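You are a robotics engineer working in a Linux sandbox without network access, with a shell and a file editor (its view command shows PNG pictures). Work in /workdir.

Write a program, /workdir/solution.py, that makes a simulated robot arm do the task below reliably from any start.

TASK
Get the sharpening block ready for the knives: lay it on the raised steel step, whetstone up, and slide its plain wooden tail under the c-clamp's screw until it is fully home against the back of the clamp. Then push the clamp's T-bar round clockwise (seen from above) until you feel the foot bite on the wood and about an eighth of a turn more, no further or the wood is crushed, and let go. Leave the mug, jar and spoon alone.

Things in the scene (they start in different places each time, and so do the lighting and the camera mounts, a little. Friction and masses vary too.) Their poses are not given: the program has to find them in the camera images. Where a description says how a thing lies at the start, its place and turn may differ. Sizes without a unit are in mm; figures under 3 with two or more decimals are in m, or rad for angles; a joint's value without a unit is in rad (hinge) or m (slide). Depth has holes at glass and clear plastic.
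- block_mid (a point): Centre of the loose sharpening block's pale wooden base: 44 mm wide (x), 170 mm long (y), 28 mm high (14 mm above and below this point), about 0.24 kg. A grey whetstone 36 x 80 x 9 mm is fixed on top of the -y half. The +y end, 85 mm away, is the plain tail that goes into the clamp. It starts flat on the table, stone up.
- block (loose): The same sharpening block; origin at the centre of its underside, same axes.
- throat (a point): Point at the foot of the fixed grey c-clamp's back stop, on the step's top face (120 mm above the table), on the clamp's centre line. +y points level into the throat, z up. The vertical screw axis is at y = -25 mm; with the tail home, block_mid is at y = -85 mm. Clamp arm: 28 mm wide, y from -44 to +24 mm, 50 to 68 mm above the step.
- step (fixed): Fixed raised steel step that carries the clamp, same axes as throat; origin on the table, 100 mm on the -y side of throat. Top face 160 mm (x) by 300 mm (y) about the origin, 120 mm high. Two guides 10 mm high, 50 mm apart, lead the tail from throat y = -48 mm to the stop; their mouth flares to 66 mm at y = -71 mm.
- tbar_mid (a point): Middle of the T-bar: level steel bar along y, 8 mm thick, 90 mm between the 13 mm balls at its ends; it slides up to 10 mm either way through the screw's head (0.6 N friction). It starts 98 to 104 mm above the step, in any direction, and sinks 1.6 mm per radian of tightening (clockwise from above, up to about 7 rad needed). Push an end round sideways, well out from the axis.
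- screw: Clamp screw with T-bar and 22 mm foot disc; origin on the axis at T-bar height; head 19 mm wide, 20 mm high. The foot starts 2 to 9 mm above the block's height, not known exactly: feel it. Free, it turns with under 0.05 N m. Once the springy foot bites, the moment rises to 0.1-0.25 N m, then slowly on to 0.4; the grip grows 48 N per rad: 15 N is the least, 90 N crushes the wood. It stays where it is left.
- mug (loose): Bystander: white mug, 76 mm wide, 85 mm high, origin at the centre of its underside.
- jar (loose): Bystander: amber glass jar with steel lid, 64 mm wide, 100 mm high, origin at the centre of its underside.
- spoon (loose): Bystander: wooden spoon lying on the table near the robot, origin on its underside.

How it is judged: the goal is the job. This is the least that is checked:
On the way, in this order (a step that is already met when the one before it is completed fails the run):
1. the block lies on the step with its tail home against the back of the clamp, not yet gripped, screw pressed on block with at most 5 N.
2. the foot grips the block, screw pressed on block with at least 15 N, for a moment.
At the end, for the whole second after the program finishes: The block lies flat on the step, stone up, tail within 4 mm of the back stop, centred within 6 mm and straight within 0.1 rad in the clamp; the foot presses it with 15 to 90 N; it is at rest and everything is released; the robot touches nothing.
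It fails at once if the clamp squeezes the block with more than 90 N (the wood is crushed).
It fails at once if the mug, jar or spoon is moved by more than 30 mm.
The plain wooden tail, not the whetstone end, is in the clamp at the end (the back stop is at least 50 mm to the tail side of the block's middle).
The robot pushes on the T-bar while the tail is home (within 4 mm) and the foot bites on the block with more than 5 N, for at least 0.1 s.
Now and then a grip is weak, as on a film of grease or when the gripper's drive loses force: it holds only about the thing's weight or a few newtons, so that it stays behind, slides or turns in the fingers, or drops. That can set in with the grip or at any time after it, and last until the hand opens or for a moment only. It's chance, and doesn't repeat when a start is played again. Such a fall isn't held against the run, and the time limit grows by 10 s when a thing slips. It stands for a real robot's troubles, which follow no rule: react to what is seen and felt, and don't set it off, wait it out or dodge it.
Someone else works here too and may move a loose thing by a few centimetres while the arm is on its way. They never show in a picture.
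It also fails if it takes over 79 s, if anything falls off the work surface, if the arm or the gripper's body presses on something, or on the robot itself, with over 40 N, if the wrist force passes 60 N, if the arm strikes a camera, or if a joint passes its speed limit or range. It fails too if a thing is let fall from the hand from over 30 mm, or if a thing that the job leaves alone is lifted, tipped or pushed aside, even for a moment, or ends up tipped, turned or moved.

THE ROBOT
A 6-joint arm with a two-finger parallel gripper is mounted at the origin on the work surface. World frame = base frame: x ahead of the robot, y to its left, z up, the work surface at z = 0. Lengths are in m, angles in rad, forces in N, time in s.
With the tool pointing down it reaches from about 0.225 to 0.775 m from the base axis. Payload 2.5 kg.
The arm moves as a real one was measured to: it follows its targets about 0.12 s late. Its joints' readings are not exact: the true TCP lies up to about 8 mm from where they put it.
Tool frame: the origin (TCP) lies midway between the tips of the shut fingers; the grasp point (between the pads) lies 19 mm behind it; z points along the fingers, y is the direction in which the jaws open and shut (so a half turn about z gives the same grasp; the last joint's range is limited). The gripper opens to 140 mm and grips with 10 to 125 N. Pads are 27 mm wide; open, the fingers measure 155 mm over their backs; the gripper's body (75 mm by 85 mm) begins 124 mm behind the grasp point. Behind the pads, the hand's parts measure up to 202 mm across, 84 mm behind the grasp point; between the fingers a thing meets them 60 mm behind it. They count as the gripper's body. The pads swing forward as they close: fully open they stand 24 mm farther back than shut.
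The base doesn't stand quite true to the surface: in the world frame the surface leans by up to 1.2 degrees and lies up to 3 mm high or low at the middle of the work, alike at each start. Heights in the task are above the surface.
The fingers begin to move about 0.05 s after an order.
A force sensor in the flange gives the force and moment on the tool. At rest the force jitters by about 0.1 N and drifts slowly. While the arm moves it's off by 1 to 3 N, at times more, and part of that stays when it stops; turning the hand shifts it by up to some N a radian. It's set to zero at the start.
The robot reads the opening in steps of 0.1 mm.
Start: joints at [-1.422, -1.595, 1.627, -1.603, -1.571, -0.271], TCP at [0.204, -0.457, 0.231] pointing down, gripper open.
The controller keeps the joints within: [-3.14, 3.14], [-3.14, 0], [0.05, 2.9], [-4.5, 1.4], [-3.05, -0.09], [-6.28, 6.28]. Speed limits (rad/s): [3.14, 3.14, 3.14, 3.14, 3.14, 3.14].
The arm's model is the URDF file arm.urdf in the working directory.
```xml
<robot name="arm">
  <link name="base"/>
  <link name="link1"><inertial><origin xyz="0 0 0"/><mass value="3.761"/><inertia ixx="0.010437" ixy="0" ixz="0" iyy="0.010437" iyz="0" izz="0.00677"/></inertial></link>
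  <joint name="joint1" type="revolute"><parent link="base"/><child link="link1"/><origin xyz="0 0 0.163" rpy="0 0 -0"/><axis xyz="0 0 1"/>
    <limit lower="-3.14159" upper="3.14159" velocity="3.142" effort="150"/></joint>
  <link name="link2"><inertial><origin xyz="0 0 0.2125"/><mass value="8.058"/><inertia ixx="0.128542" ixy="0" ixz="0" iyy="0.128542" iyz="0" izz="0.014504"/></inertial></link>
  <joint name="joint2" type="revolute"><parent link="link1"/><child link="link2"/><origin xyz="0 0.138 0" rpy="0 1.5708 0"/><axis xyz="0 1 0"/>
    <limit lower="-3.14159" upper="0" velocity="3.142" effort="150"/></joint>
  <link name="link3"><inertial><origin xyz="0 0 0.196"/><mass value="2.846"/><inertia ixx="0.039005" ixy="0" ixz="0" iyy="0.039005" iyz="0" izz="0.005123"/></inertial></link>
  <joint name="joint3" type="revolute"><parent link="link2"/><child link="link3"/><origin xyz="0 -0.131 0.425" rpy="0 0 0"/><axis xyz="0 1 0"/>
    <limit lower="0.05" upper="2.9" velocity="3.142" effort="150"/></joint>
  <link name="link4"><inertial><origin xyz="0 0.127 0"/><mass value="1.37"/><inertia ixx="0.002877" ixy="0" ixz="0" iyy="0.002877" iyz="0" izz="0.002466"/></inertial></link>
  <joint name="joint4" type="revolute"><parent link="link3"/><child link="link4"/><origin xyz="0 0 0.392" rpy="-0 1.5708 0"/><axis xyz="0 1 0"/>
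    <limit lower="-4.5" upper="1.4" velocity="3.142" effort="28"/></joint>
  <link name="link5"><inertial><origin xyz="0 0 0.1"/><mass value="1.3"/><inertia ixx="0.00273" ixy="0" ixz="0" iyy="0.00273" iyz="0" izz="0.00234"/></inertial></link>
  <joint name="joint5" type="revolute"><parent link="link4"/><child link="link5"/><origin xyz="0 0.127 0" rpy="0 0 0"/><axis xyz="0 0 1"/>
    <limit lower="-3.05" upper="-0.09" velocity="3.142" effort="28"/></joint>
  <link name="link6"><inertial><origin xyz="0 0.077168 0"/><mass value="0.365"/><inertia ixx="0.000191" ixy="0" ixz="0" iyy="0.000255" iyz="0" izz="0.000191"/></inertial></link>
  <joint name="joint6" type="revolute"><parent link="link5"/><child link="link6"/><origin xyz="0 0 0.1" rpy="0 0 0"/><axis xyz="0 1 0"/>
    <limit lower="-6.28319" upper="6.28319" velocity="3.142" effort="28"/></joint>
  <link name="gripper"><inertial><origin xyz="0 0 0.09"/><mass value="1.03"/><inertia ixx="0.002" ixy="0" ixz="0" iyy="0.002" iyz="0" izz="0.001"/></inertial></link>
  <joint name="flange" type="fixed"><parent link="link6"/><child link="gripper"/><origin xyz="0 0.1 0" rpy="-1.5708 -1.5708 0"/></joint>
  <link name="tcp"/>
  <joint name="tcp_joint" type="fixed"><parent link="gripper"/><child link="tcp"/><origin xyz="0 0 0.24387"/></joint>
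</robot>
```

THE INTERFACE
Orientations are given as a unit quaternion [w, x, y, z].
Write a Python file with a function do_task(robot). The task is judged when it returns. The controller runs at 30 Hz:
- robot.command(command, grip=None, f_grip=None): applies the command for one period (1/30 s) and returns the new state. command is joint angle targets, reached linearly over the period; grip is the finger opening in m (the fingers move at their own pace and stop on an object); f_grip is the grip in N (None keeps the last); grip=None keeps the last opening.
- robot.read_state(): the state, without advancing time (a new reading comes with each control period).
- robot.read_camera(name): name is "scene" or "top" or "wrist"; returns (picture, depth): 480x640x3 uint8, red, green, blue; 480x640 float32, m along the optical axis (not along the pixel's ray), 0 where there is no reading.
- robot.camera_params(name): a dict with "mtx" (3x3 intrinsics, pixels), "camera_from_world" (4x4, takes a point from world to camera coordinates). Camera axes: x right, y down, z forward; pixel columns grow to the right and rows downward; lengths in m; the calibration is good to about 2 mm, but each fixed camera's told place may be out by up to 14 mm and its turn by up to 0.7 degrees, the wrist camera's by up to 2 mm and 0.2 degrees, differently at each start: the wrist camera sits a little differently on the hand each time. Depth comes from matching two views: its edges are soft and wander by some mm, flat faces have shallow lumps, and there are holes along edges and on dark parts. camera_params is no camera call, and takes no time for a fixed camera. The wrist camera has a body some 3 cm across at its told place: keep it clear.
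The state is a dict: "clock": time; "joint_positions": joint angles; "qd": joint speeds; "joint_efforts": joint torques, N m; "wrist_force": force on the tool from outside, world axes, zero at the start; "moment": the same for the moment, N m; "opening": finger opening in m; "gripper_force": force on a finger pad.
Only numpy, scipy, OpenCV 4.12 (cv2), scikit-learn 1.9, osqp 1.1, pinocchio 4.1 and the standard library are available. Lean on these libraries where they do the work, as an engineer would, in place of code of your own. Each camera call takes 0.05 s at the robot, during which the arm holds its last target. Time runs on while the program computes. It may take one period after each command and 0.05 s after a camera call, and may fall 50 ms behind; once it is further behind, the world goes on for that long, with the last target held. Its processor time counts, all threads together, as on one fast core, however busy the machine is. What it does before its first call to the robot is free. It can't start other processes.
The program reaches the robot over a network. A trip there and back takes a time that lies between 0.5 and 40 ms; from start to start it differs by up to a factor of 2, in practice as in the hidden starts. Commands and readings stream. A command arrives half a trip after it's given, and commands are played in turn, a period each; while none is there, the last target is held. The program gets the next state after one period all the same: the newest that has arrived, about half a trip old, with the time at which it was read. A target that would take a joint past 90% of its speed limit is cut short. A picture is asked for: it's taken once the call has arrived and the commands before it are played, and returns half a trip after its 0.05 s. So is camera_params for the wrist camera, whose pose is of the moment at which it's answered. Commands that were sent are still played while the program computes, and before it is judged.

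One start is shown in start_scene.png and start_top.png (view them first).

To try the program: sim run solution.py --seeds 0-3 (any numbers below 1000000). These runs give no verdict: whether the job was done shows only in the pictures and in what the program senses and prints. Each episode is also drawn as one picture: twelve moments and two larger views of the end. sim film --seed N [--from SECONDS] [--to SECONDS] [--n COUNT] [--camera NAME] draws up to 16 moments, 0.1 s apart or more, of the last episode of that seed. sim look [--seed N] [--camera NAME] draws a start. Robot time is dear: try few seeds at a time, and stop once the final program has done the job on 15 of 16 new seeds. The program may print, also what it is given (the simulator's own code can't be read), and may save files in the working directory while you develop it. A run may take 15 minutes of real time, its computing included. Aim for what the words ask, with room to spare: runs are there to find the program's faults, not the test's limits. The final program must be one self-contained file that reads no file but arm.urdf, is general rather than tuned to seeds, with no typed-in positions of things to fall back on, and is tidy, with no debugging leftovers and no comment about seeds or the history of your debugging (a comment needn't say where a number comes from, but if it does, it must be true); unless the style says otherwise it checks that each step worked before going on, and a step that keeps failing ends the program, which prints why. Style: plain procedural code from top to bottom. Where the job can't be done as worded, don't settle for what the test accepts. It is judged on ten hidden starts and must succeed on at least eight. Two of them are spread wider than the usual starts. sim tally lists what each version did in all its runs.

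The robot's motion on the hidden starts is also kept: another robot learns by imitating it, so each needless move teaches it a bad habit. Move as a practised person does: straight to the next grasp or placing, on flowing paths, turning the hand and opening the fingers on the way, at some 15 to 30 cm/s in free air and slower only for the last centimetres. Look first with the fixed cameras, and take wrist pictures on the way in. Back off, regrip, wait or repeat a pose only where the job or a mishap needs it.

View /workdir/start_scene.png

View /workdir/start_top.png

```bash
cd /workdir; ls -la; cat arm.urdf | head -50; sim --help; sim run --help; nproc; python3 -c "import matplotlib; print(matplotlib.__version__)"
```

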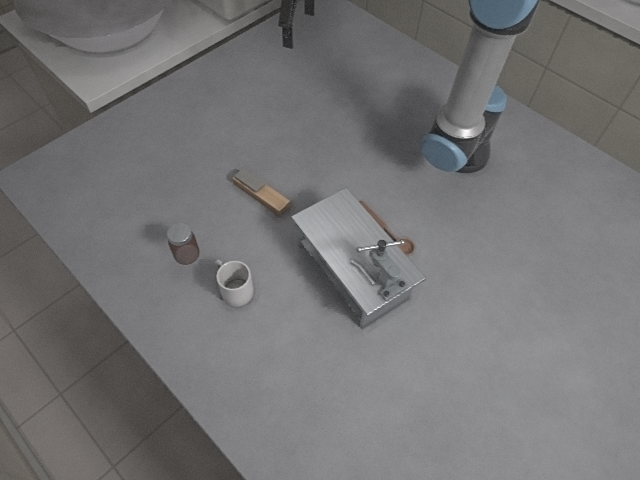

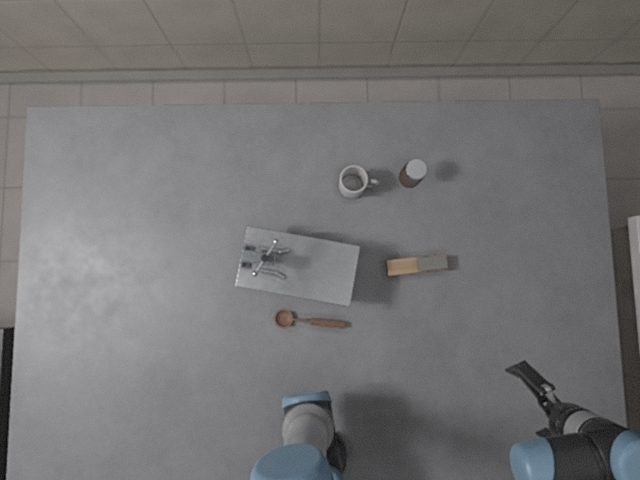

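```text
total 748
drwxr-xr-x  3 agent agent   4096 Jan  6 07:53 .
drwxr-xr-x 23 root  root    4096 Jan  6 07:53 ..
-rw-r--r--  1 agent agent   2854 Jan  1  1970 arm.urdf
drwxr-xr-x  2 agent agent   4096 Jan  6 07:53 pics
-rw-r--r--  1 agent agent 369253 Jan  1  1970 start_scene.png
-rw-r--r--  1 agent agent 375803 Jan  1  1970 start_top.png
<robot name="arm">
  <link name="base"/>
  <link name="link1"><inertial><origin xyz="0 0 0"/><mass value="3.761"/><inertia ixx="0.010437" ixy="0" ixz="0" iyy="0.010437" iyz="0" izz="0.00677"/></inertial></link>
  <joint name="joint1" type="revolute"><parent link="base"/><child link="link1"/><origin xyz="0 0 0.163" rpy="0 0 -0"/><axis xyz="0 0 1"/>
    <limit lower="-3.14159" upper="3.14159" velocity="3.142" effort="150"/></joint>
  <link name="link2"><inertial><origin xyz="0 0 0.2125"/><mass value="8.058"/><inertia ixx="0.128542" ixy="0" ixz="0" iyy="0.128542" iyz="0" izz="0.014504"/></inertial></link>
  <joint name="joint2" type="revolute"><parent link="link1"/><child link="link2"/><origin xyz="0 0.138 0" rpy="0 1.5708 0"/><axis xyz="0 1 0"/>
    <limit lower="-3.14159" upper="0" velocity="3.142" effort="150"/></joint>
  <link name="link3"><inertial><origin xyz="0 0 0.196"/><mass value="2.846"/><inertia ixx="0.039005" ixy="0" ixz="0" iyy="0.039005" iyz="0" izz="0.005123"/></inertial></link>
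  <joint name="joint3" type="revolute"><parent link="link2"/><child link="link3"/><origin xyz="0 -0.131 0.425" rpy="0 0 0"/><axis xyz="0 1 0"/>
    <limit lower="0.05" upper="2.9" velocity="3.142" effort="150"/></joint>
  <link name="link4"><inertial><origin xyz="0 0.127 0"/><mass value="1.37"/><inertia ixx="0.002877" ixy="0" ixz="0" iyy="0.002877" iyz="0" izz="0.002466"/></inertial></link>
  <joint name="joint4" type="revolute"><parent link="link3"/><child link="link4"/><origin xyz="0 0 0.392" rpy="-0 1.5708 0"/><axis xyz="0 1 0"/>
    <limit lower="-4.5" upper="1.4" velocity="3.142" effort="28"/></joint>
  <link name="link5"><inertial><origin xyz="0 0 0.1"/><mass value="1.3"/><inertia ixx="0.00273" ixy="0" ixz="0" iyy="0.00273" iyz="0" izz="0.00234"/></inertial></link>
  <joint name="joint5" type="revolute"><parent link="link4"/><child link="link5"/><origin xyz="0 0.127 0" rpy="0 0 0"/><axis xyz="0 0 1"/>
    <limit lower="-3.05" upper="-0.09" velocity="3.142" effort="28"/></joint>
  <link name="link6"><inertial><origin xyz="0 0.077168 0"/><mass value="0.365"/><inertia ixx="0.000191" ixy="0" ixz="0" iyy="0.000255" iyz="0" izz="0.000191"/></inertial></link>
  <joint name="joint6" type="revolute"><parent link="link5"/><child link="link6"/><origin xyz="0 0 0.1" rpy="0 0 0"/><axis xyz="0 1 0"/>
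    <limit lower="-6.28319" upper="6.28319" velocity="3.142" effort="28"/></joint>
  <link name="gripper"><inertial><origin xyz="0 0 0.09"/><mass value="1.03"/><inertia ixx="0.002" ixy="0" ixz="0" iyy="0.002" iyz="0" izz="0.001"/></inertial></link>
  <joint name="flange" type="fixed"><parent link="link6"/><child link="gripper"/><origin xyz="0 0.1 0" rpy="-1.5708 -1.5708 0"/></joint>
  <link name="tcp"/>
  <joint name="tcp_joint" type="fixed"><parent link="gripper"/><child link="tcp"/><origin xyz="0 0 0.24387"/></joint>
</robot>usage: sim [-h] {run,look,film,tally} ...

positional arguments:
  {run,look,film,tally}

options:
  -h, --help            show this help message and exit
usage: sim run [-h] [--seeds SEEDS] [--film] program

positional arguments:
  program

options:
  -h, --help     show this help message and exit
  --seeds SEEDS
  --film
4
Traceback (most recent call last):
  File "<string>", line 1, in <module>
    import matplotlib; print(matplotlib.__version__)
    ^^^^^^^^^^^^^^^^^
ModuleNotFoundError: No module named 'matplotlib'
```

```bash
cd /workdir; sim look --help; sim film --help; mkdir -p dev data; cat > dev/grab.py <<'E'
import numpy as np, pickle, time, glob
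def do_task(robot):
    d={}
    s=robot.read_state(); print(s)
    for n in ['top','scene','wrist']:
        d[n]=robot.read_camera(n)+(robot.camera_params(n),)
    d['s']=robot.read_state()
    print(d['s']['clock'])
    k=len(glob.glob('/workdir/data/g*.pkl'))
    pickle.dump(d,open('/workdir/data/g%02d.pkl'%k,'wb'))
    np.set_printoptions(precision=4,suppress=True)
    for n in ['top','scene','wrist']: print(n,d[n][2]['mtx'].ravel(),np.linalg.inv(d[n][2]['camera_from_world']))
E
sim run dev/grab.py --seeds 0-0; ls data pics
```

```text
usage: sim look [-h] [--seed SEED] [--camera CAMERA]

options:
  -h, --help       show this help message and exit
  --seed SEED
  --camera CAMERA
usage: sim film [-h] [--seed SEED] [--from START] [--to STOP] [--n N]
                [--camera CAMERA]

options:
  -h, --help       show this help message and exit
  --seed SEED
  --from START
  --to STOP
  --n N
  --camera CAMERA
seed 0: ran (1.52 s)
  peaks (forces smoothed over 0.04 s; joint_speed as a share of its limit): {'wrist_N': 0.02, 'joint_speed': 0.0}
  printed:
    {'clock': 0.0, 'joint_positions': array([-1.4223  , -1.5945  ,  1.6272  , -1.6035  , -1.5708  , -0.271308]), 'qd': array([ 0.00116579, -0.00089513, -0.00184049, -0.00141397, -0.00154212,
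            0.00017966]), 'joint_efforts': array([-8.11242590e-02, -2.21809675e+01, -2.37445792e+01, -2.68473515e+00,
           -3.43115203e-03,  6.93868045e-03]), 'wrist_force': array([0., 0., 0.]), 'moment': array([-3.48337114e-05, -4.90121448e-04,  2.96479561e-04]), 'gripper_force': 0.0, 'opening': 0.139997}
    0.2083
    top [451.2194   0.     317.757    0.     451.2194 237.7696   0.       0.
       1.    ] [[ 0.0054 -0.9963  0.0858  0.4718]
     [-1.     -0.0047  0.008  -0.0229]
     [-0.0076 -0.0858 -0.9963  1.3005]
     [ 0.      0.      0.      1.    ]]
    scene [524.4157   0.     316.854    0.     524.4157 237.3903   0.       0.
       1.    ] [[-0.6403  0.6431 -0.4201  1.0507]
     [ 0.7679  0.5488 -0.3303  0.3763]
     [ 0.0181 -0.5341 -0.8452  1.1456]
     [ 0.      0.      0.      1.    ]]
    wrist [390.4923   0.     323.0404   0.     390.4923 236.0843   0.       0.
       1.    ] [[-0.9127 -0.3986 -0.0899  0.2487]
     [-0.4086  0.891   0.1978 -0.5148]
     [ 0.0013  0.2173 -0.9761  0.4559]
     [ 0.      0.      0.      1.    ]]
1 run
data:
g00.pkl

pics:
```

```bash
cd /workdir; sed -i '/print/d' dev/grab.py; sed -i '$d' dev/grab.py; cat dev/grab.py; for s in 1 2 3 4 5 6 7 8 9 10 11; do sim run dev/grab.py --seeds $s-$s | head -1; done; ls data pics
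cat > dev/v.py <<'E'
import pickle,glob,cv2,numpy as np
D=[pickle.load(open(f,'rb')) for f in sorted(glob.glob('data/g*.pkl'))]
for n in ['top','scene']:
    ims=[d[n][0][:,:,::-1] for d in D]
    cv2.imwrite(f'pics/all_{n}.png',np.vstack([np.hstack(ims[i:i+3]) for i in range(0,12,3)]))
cv2.imwrite('pics/w.png',D[0]['wrist'][0][:,:,::-1])
E
python3 dev/v.py
```

View /workdir/pics/all_top.png

View /workdir/pics/w.png

```text
import numpy as np, pickle, time, glob
def do_task(robot):
    d={}
    for n in ['top','scene','wrist']:
        d[n]=robot.read_camera(n)+(robot.camera_params(n),)
    d['s']=robot.read_state()
    k=len(glob.glob('/workdir/data/g*.pkl'))
seed 1: ran (1.48 s)
seed 2: ran (1.49 s)
seed 3: ran (1.52 s)
seed 4: ran (1.49 s)
seed 5: ran (1.51 s)
seed 6: ran (1.49 s)
seed 7: ran (1.51 s)
seed 8: ran (1.5 s)
seed 9: ran (1.51 s)
seed 10: ran (1.51 s)
seed 11: ran (1.5 s)
data:
g00.pkl

pics:
Traceback (most recent call last):
  File "/workdir/dev/v.py", line 5, in <module>
    cv2.imwrite(f'pics/all_{n}.png',np.vstack([np.hstack(ims[i:i+3]) for i in range(0,12,3)]))
                                               ~~~~~~~~~^^^^^^^^^^^^
ValueError: need at least one array to concatenate
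```

```text
The path /workdir/pics/all_top.png does not exist. Please provide a valid path.
```

```text
The path /workdir/pics/w.png does not exist. Please provide a valid path.
```

```bash
cd /workdir; echo "    pickle.dump(d,open('/workdir/data/g%02d.pkl'%k,'wb'))" >> dev/grab.py; for s in 1 2 3 4 5 6 7 8 9 10 11; do sim run dev/grab.py --seeds $s-$s | head -1; done; python3 dev/v.py
```

View /workdir/pics/all_top.png

View /workdir/pics/w.png

```text
seed 1: ran (1.48 s)
seed 2: ran (1.49 s)
seed 3: ran (1.52 s)
seed 4: ran (1.49 s)
seed 5: ran (1.51 s)
seed 6: ran (1.49 s)
seed 7: ran (1.51 s)
seed 8: ran (1.5 s)
seed 9: ran (1.51 s)
seed 10: ran (1.51 s)
seed 11: ran (1.5 s)
```

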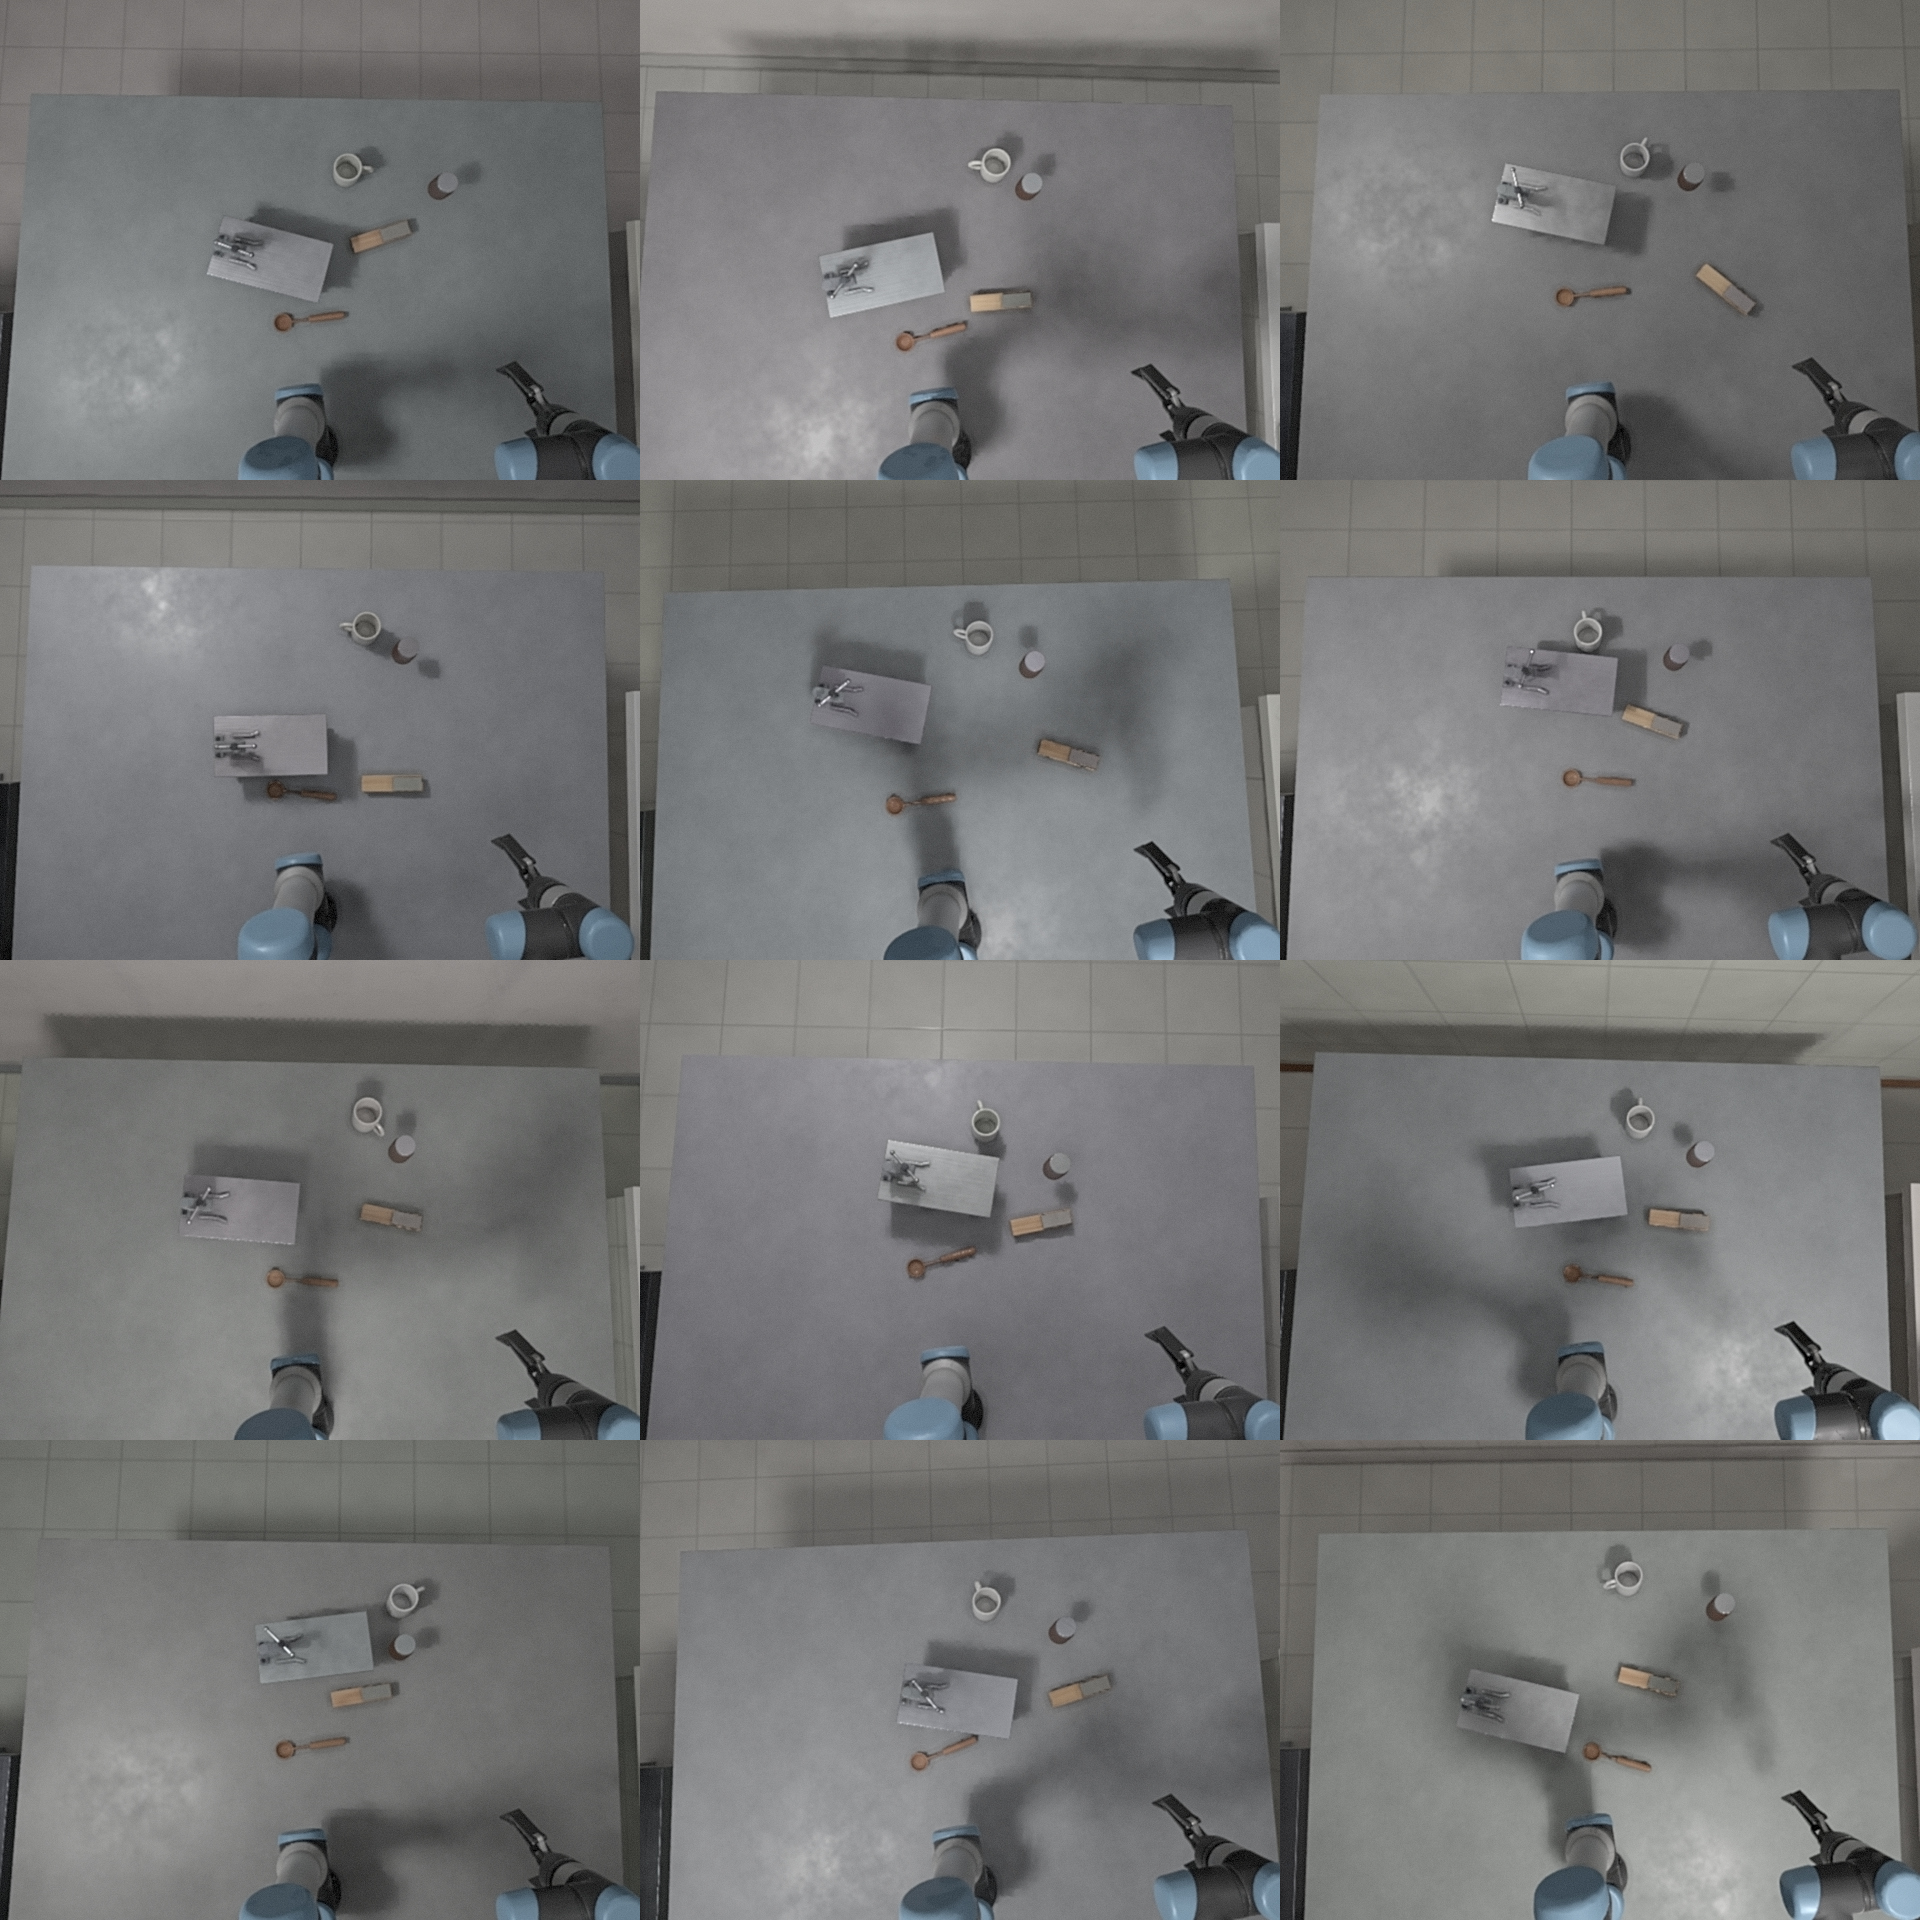

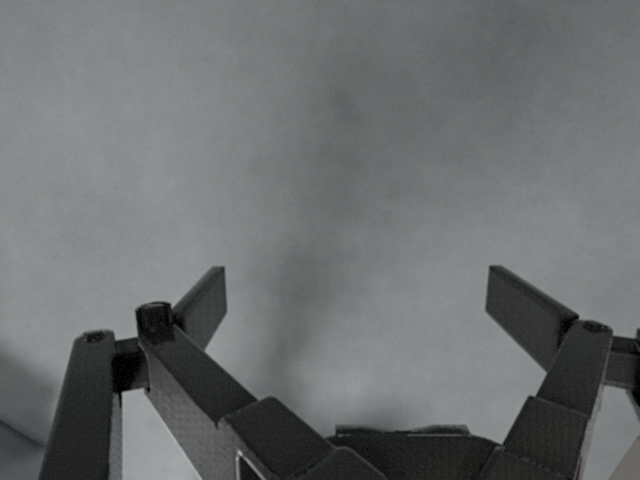

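```bash
cd /workdir; cat > dev/c.py <<'E'
import pickle,glob,cv2,numpy as np, pinocchio as pin
np.set_printoptions(precision=4,suppress=True,linewidth=160)
D=[pickle.load(open(f,'rb')) for f in sorted(glob.glob('/workdir/data/g*.pkl'))]
M=pin.buildModelFromUrdf('/workdir/arm.urdf');Dd=M.createData();F=M.getFrameId('tcp')
def fk(q):
    pin.framesForwardKinematics(M,Dd,np.array(q));return Dd.oMf[F].homogeneous.copy()
def cloud(c):
    im,z,p=c;K=p['mtx'];T=np.linalg.inv(p['camera_from_world'])
    v,u=np.mgrid[:480,:640]
    P=np.stack([(u-K[0,2])/K[0,0]*z,(v-K[1,2])/K[1,1]*z,z],-1)
    return P@T[:3,:3].T+T[:3,3]
E
cat > dev/v2.py <<'E'
from c import *
for d in D[:4]:
    T=fk(d['s']['joint_positions']);print(np.linalg.inv(T)@np.linalg.inv(d['wrist'][2]['camera_from_world']))
print(T)
for d in D:
  for n in ['top','scene']:
    P=cloud(d[n]);z=d[n][1]
    m=(z>0)&(abs(P[...,2])<.03)&(P[...,0]>.2)&(P[...,0]<.85)&(abs(P[...,1])<.5)
    Q=P[m]
    for i in range(3):
        c=np.linalg.lstsq(np.c_[Q[:,0]-.5,Q[:,1],np.ones(len(Q))],Q[:,2],rcond=None)[0]
        r=Q[:,2]-np.c_[Q[:,0]-.5,Q[:,1],np.ones(len(Q))]@c; Q=Q[abs(r)<3*r.std()]
    print(n,c,r.std(),end='   ')
  print()
out=[]
for d in D[:3]:
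  row=[]
  for n in ['top','scene']:
    P=cloud(d[n]);h=np.clip((P[...,2]+.02)/.26*255,0,255).astype(np.uint8)
    c=cv2.applyColorMap(h,cv2.COLORMAP_TURBO);c[d[n][1]==0]=0
    row.append(cv2.resize(c[120:360,160:480],None,fx=2.5,fy=2.5,interpolation=cv2.INTER_NEAREST))
  out.append(np.hstack(row))
cv2.imwrite('/workdir/pics/d.png',np.vstack(out))
E
cd dev; python3 v2.py
```

View /workdir/pics/d.png

```text
[[ 0.0011 -0.9761 -0.2172  0.0715]
 [ 1.      0.0008  0.0015 -0.0173]
 [-0.0013 -0.2172  0.9761 -0.2247]
 [ 0.      0.      0.      1.    ]]
[[ 0.0011 -0.9761 -0.2172  0.0715]
 [ 1.      0.0008  0.0015 -0.0173]
 [-0.0013 -0.2172  0.9761 -0.2247]
 [ 0.      0.      0.      1.    ]]
[[ 0.0011 -0.9761 -0.2172  0.0715]
 [ 1.      0.0008  0.0015 -0.0173]
 [-0.0013 -0.2172  0.9761 -0.2247]
 [ 0.      0.      0.      1.    ]]
[[ 0.0011 -0.9761 -0.2172  0.0715]
 [ 1.      0.0008  0.0015 -0.0173]
 [-0.0013 -0.2172  0.9761 -0.2247]
 [ 0.      0.      0.      1.    ]]
[[ 0.4076 -0.9132 -0.      0.2038]
 [-0.9132 -0.4076  0.     -0.4566]
 [-0.      0.     -1.      0.2312]
 [ 0.      0.      0.      1.    ]]
top [-0.0055  0.0069  0.0071] 0.003401129039018046   scene [-0.0061  0.014   0.0074] 0.003351650388073744   
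top [-0.0038  0.0161 -0.0033] 0.003353913011940753   scene [ 0.0007  0.0115 -0.0112] 0.003599591870783786   
top [0.0015 0.0095 0.0061] 0.003495587404959163   scene [-0.004   0.0157 -0.0163] 0.0034467169850806376   
top [-0.0047 -0.0026  0.0036] 0.0035342395029129042   scene [ 0.0007  0.0023 -0.0026] 0.0033906202639239495   
top [-0.0047  0.0084 -0.0105] 0.0035489931357473438   scene [-0.0084  0.0052  0.0147] 0.0034157975572565824   
top [-0.0014  0.0063 -0.0057] 0.0036132111794686013   scene [-0.0053  0.0005  0.0076] 0.00331723456811119   
top [ 0.0006 -0.0009  0.0003] 0.0033996537210251227   scene [ 0.0023  0.0083 -0.0002] 0.0034494348714445193   
top [ 0.0059  0.0049 -0.0025] 0.0034038661603463176   scene [-0.0082  0.0099  0.0041] 0.003331345902511168   
top [-0.0028  0.0034  0.0035] 0.0036483189152082935   scene [ 0.0066 -0.0028 -0.004 ] 0.003372619520898159   
top [ 0.0006  0.0041 -0.0014] 0.0034973831737141504   scene [ 0.0013  0.0134 -0.0064] 0.003419137846247058   
top [-0.0058  0.0163 -0.0153] 0.0035440759438498844   scene [0.0025 0.013  0.0032] 0.003289746887078538   
top [-0.0075  0.0062  0.0025] 0.0035109597723867202   scene [-0.0076  0.0032 -0.0013] 0.003435410718797777
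```

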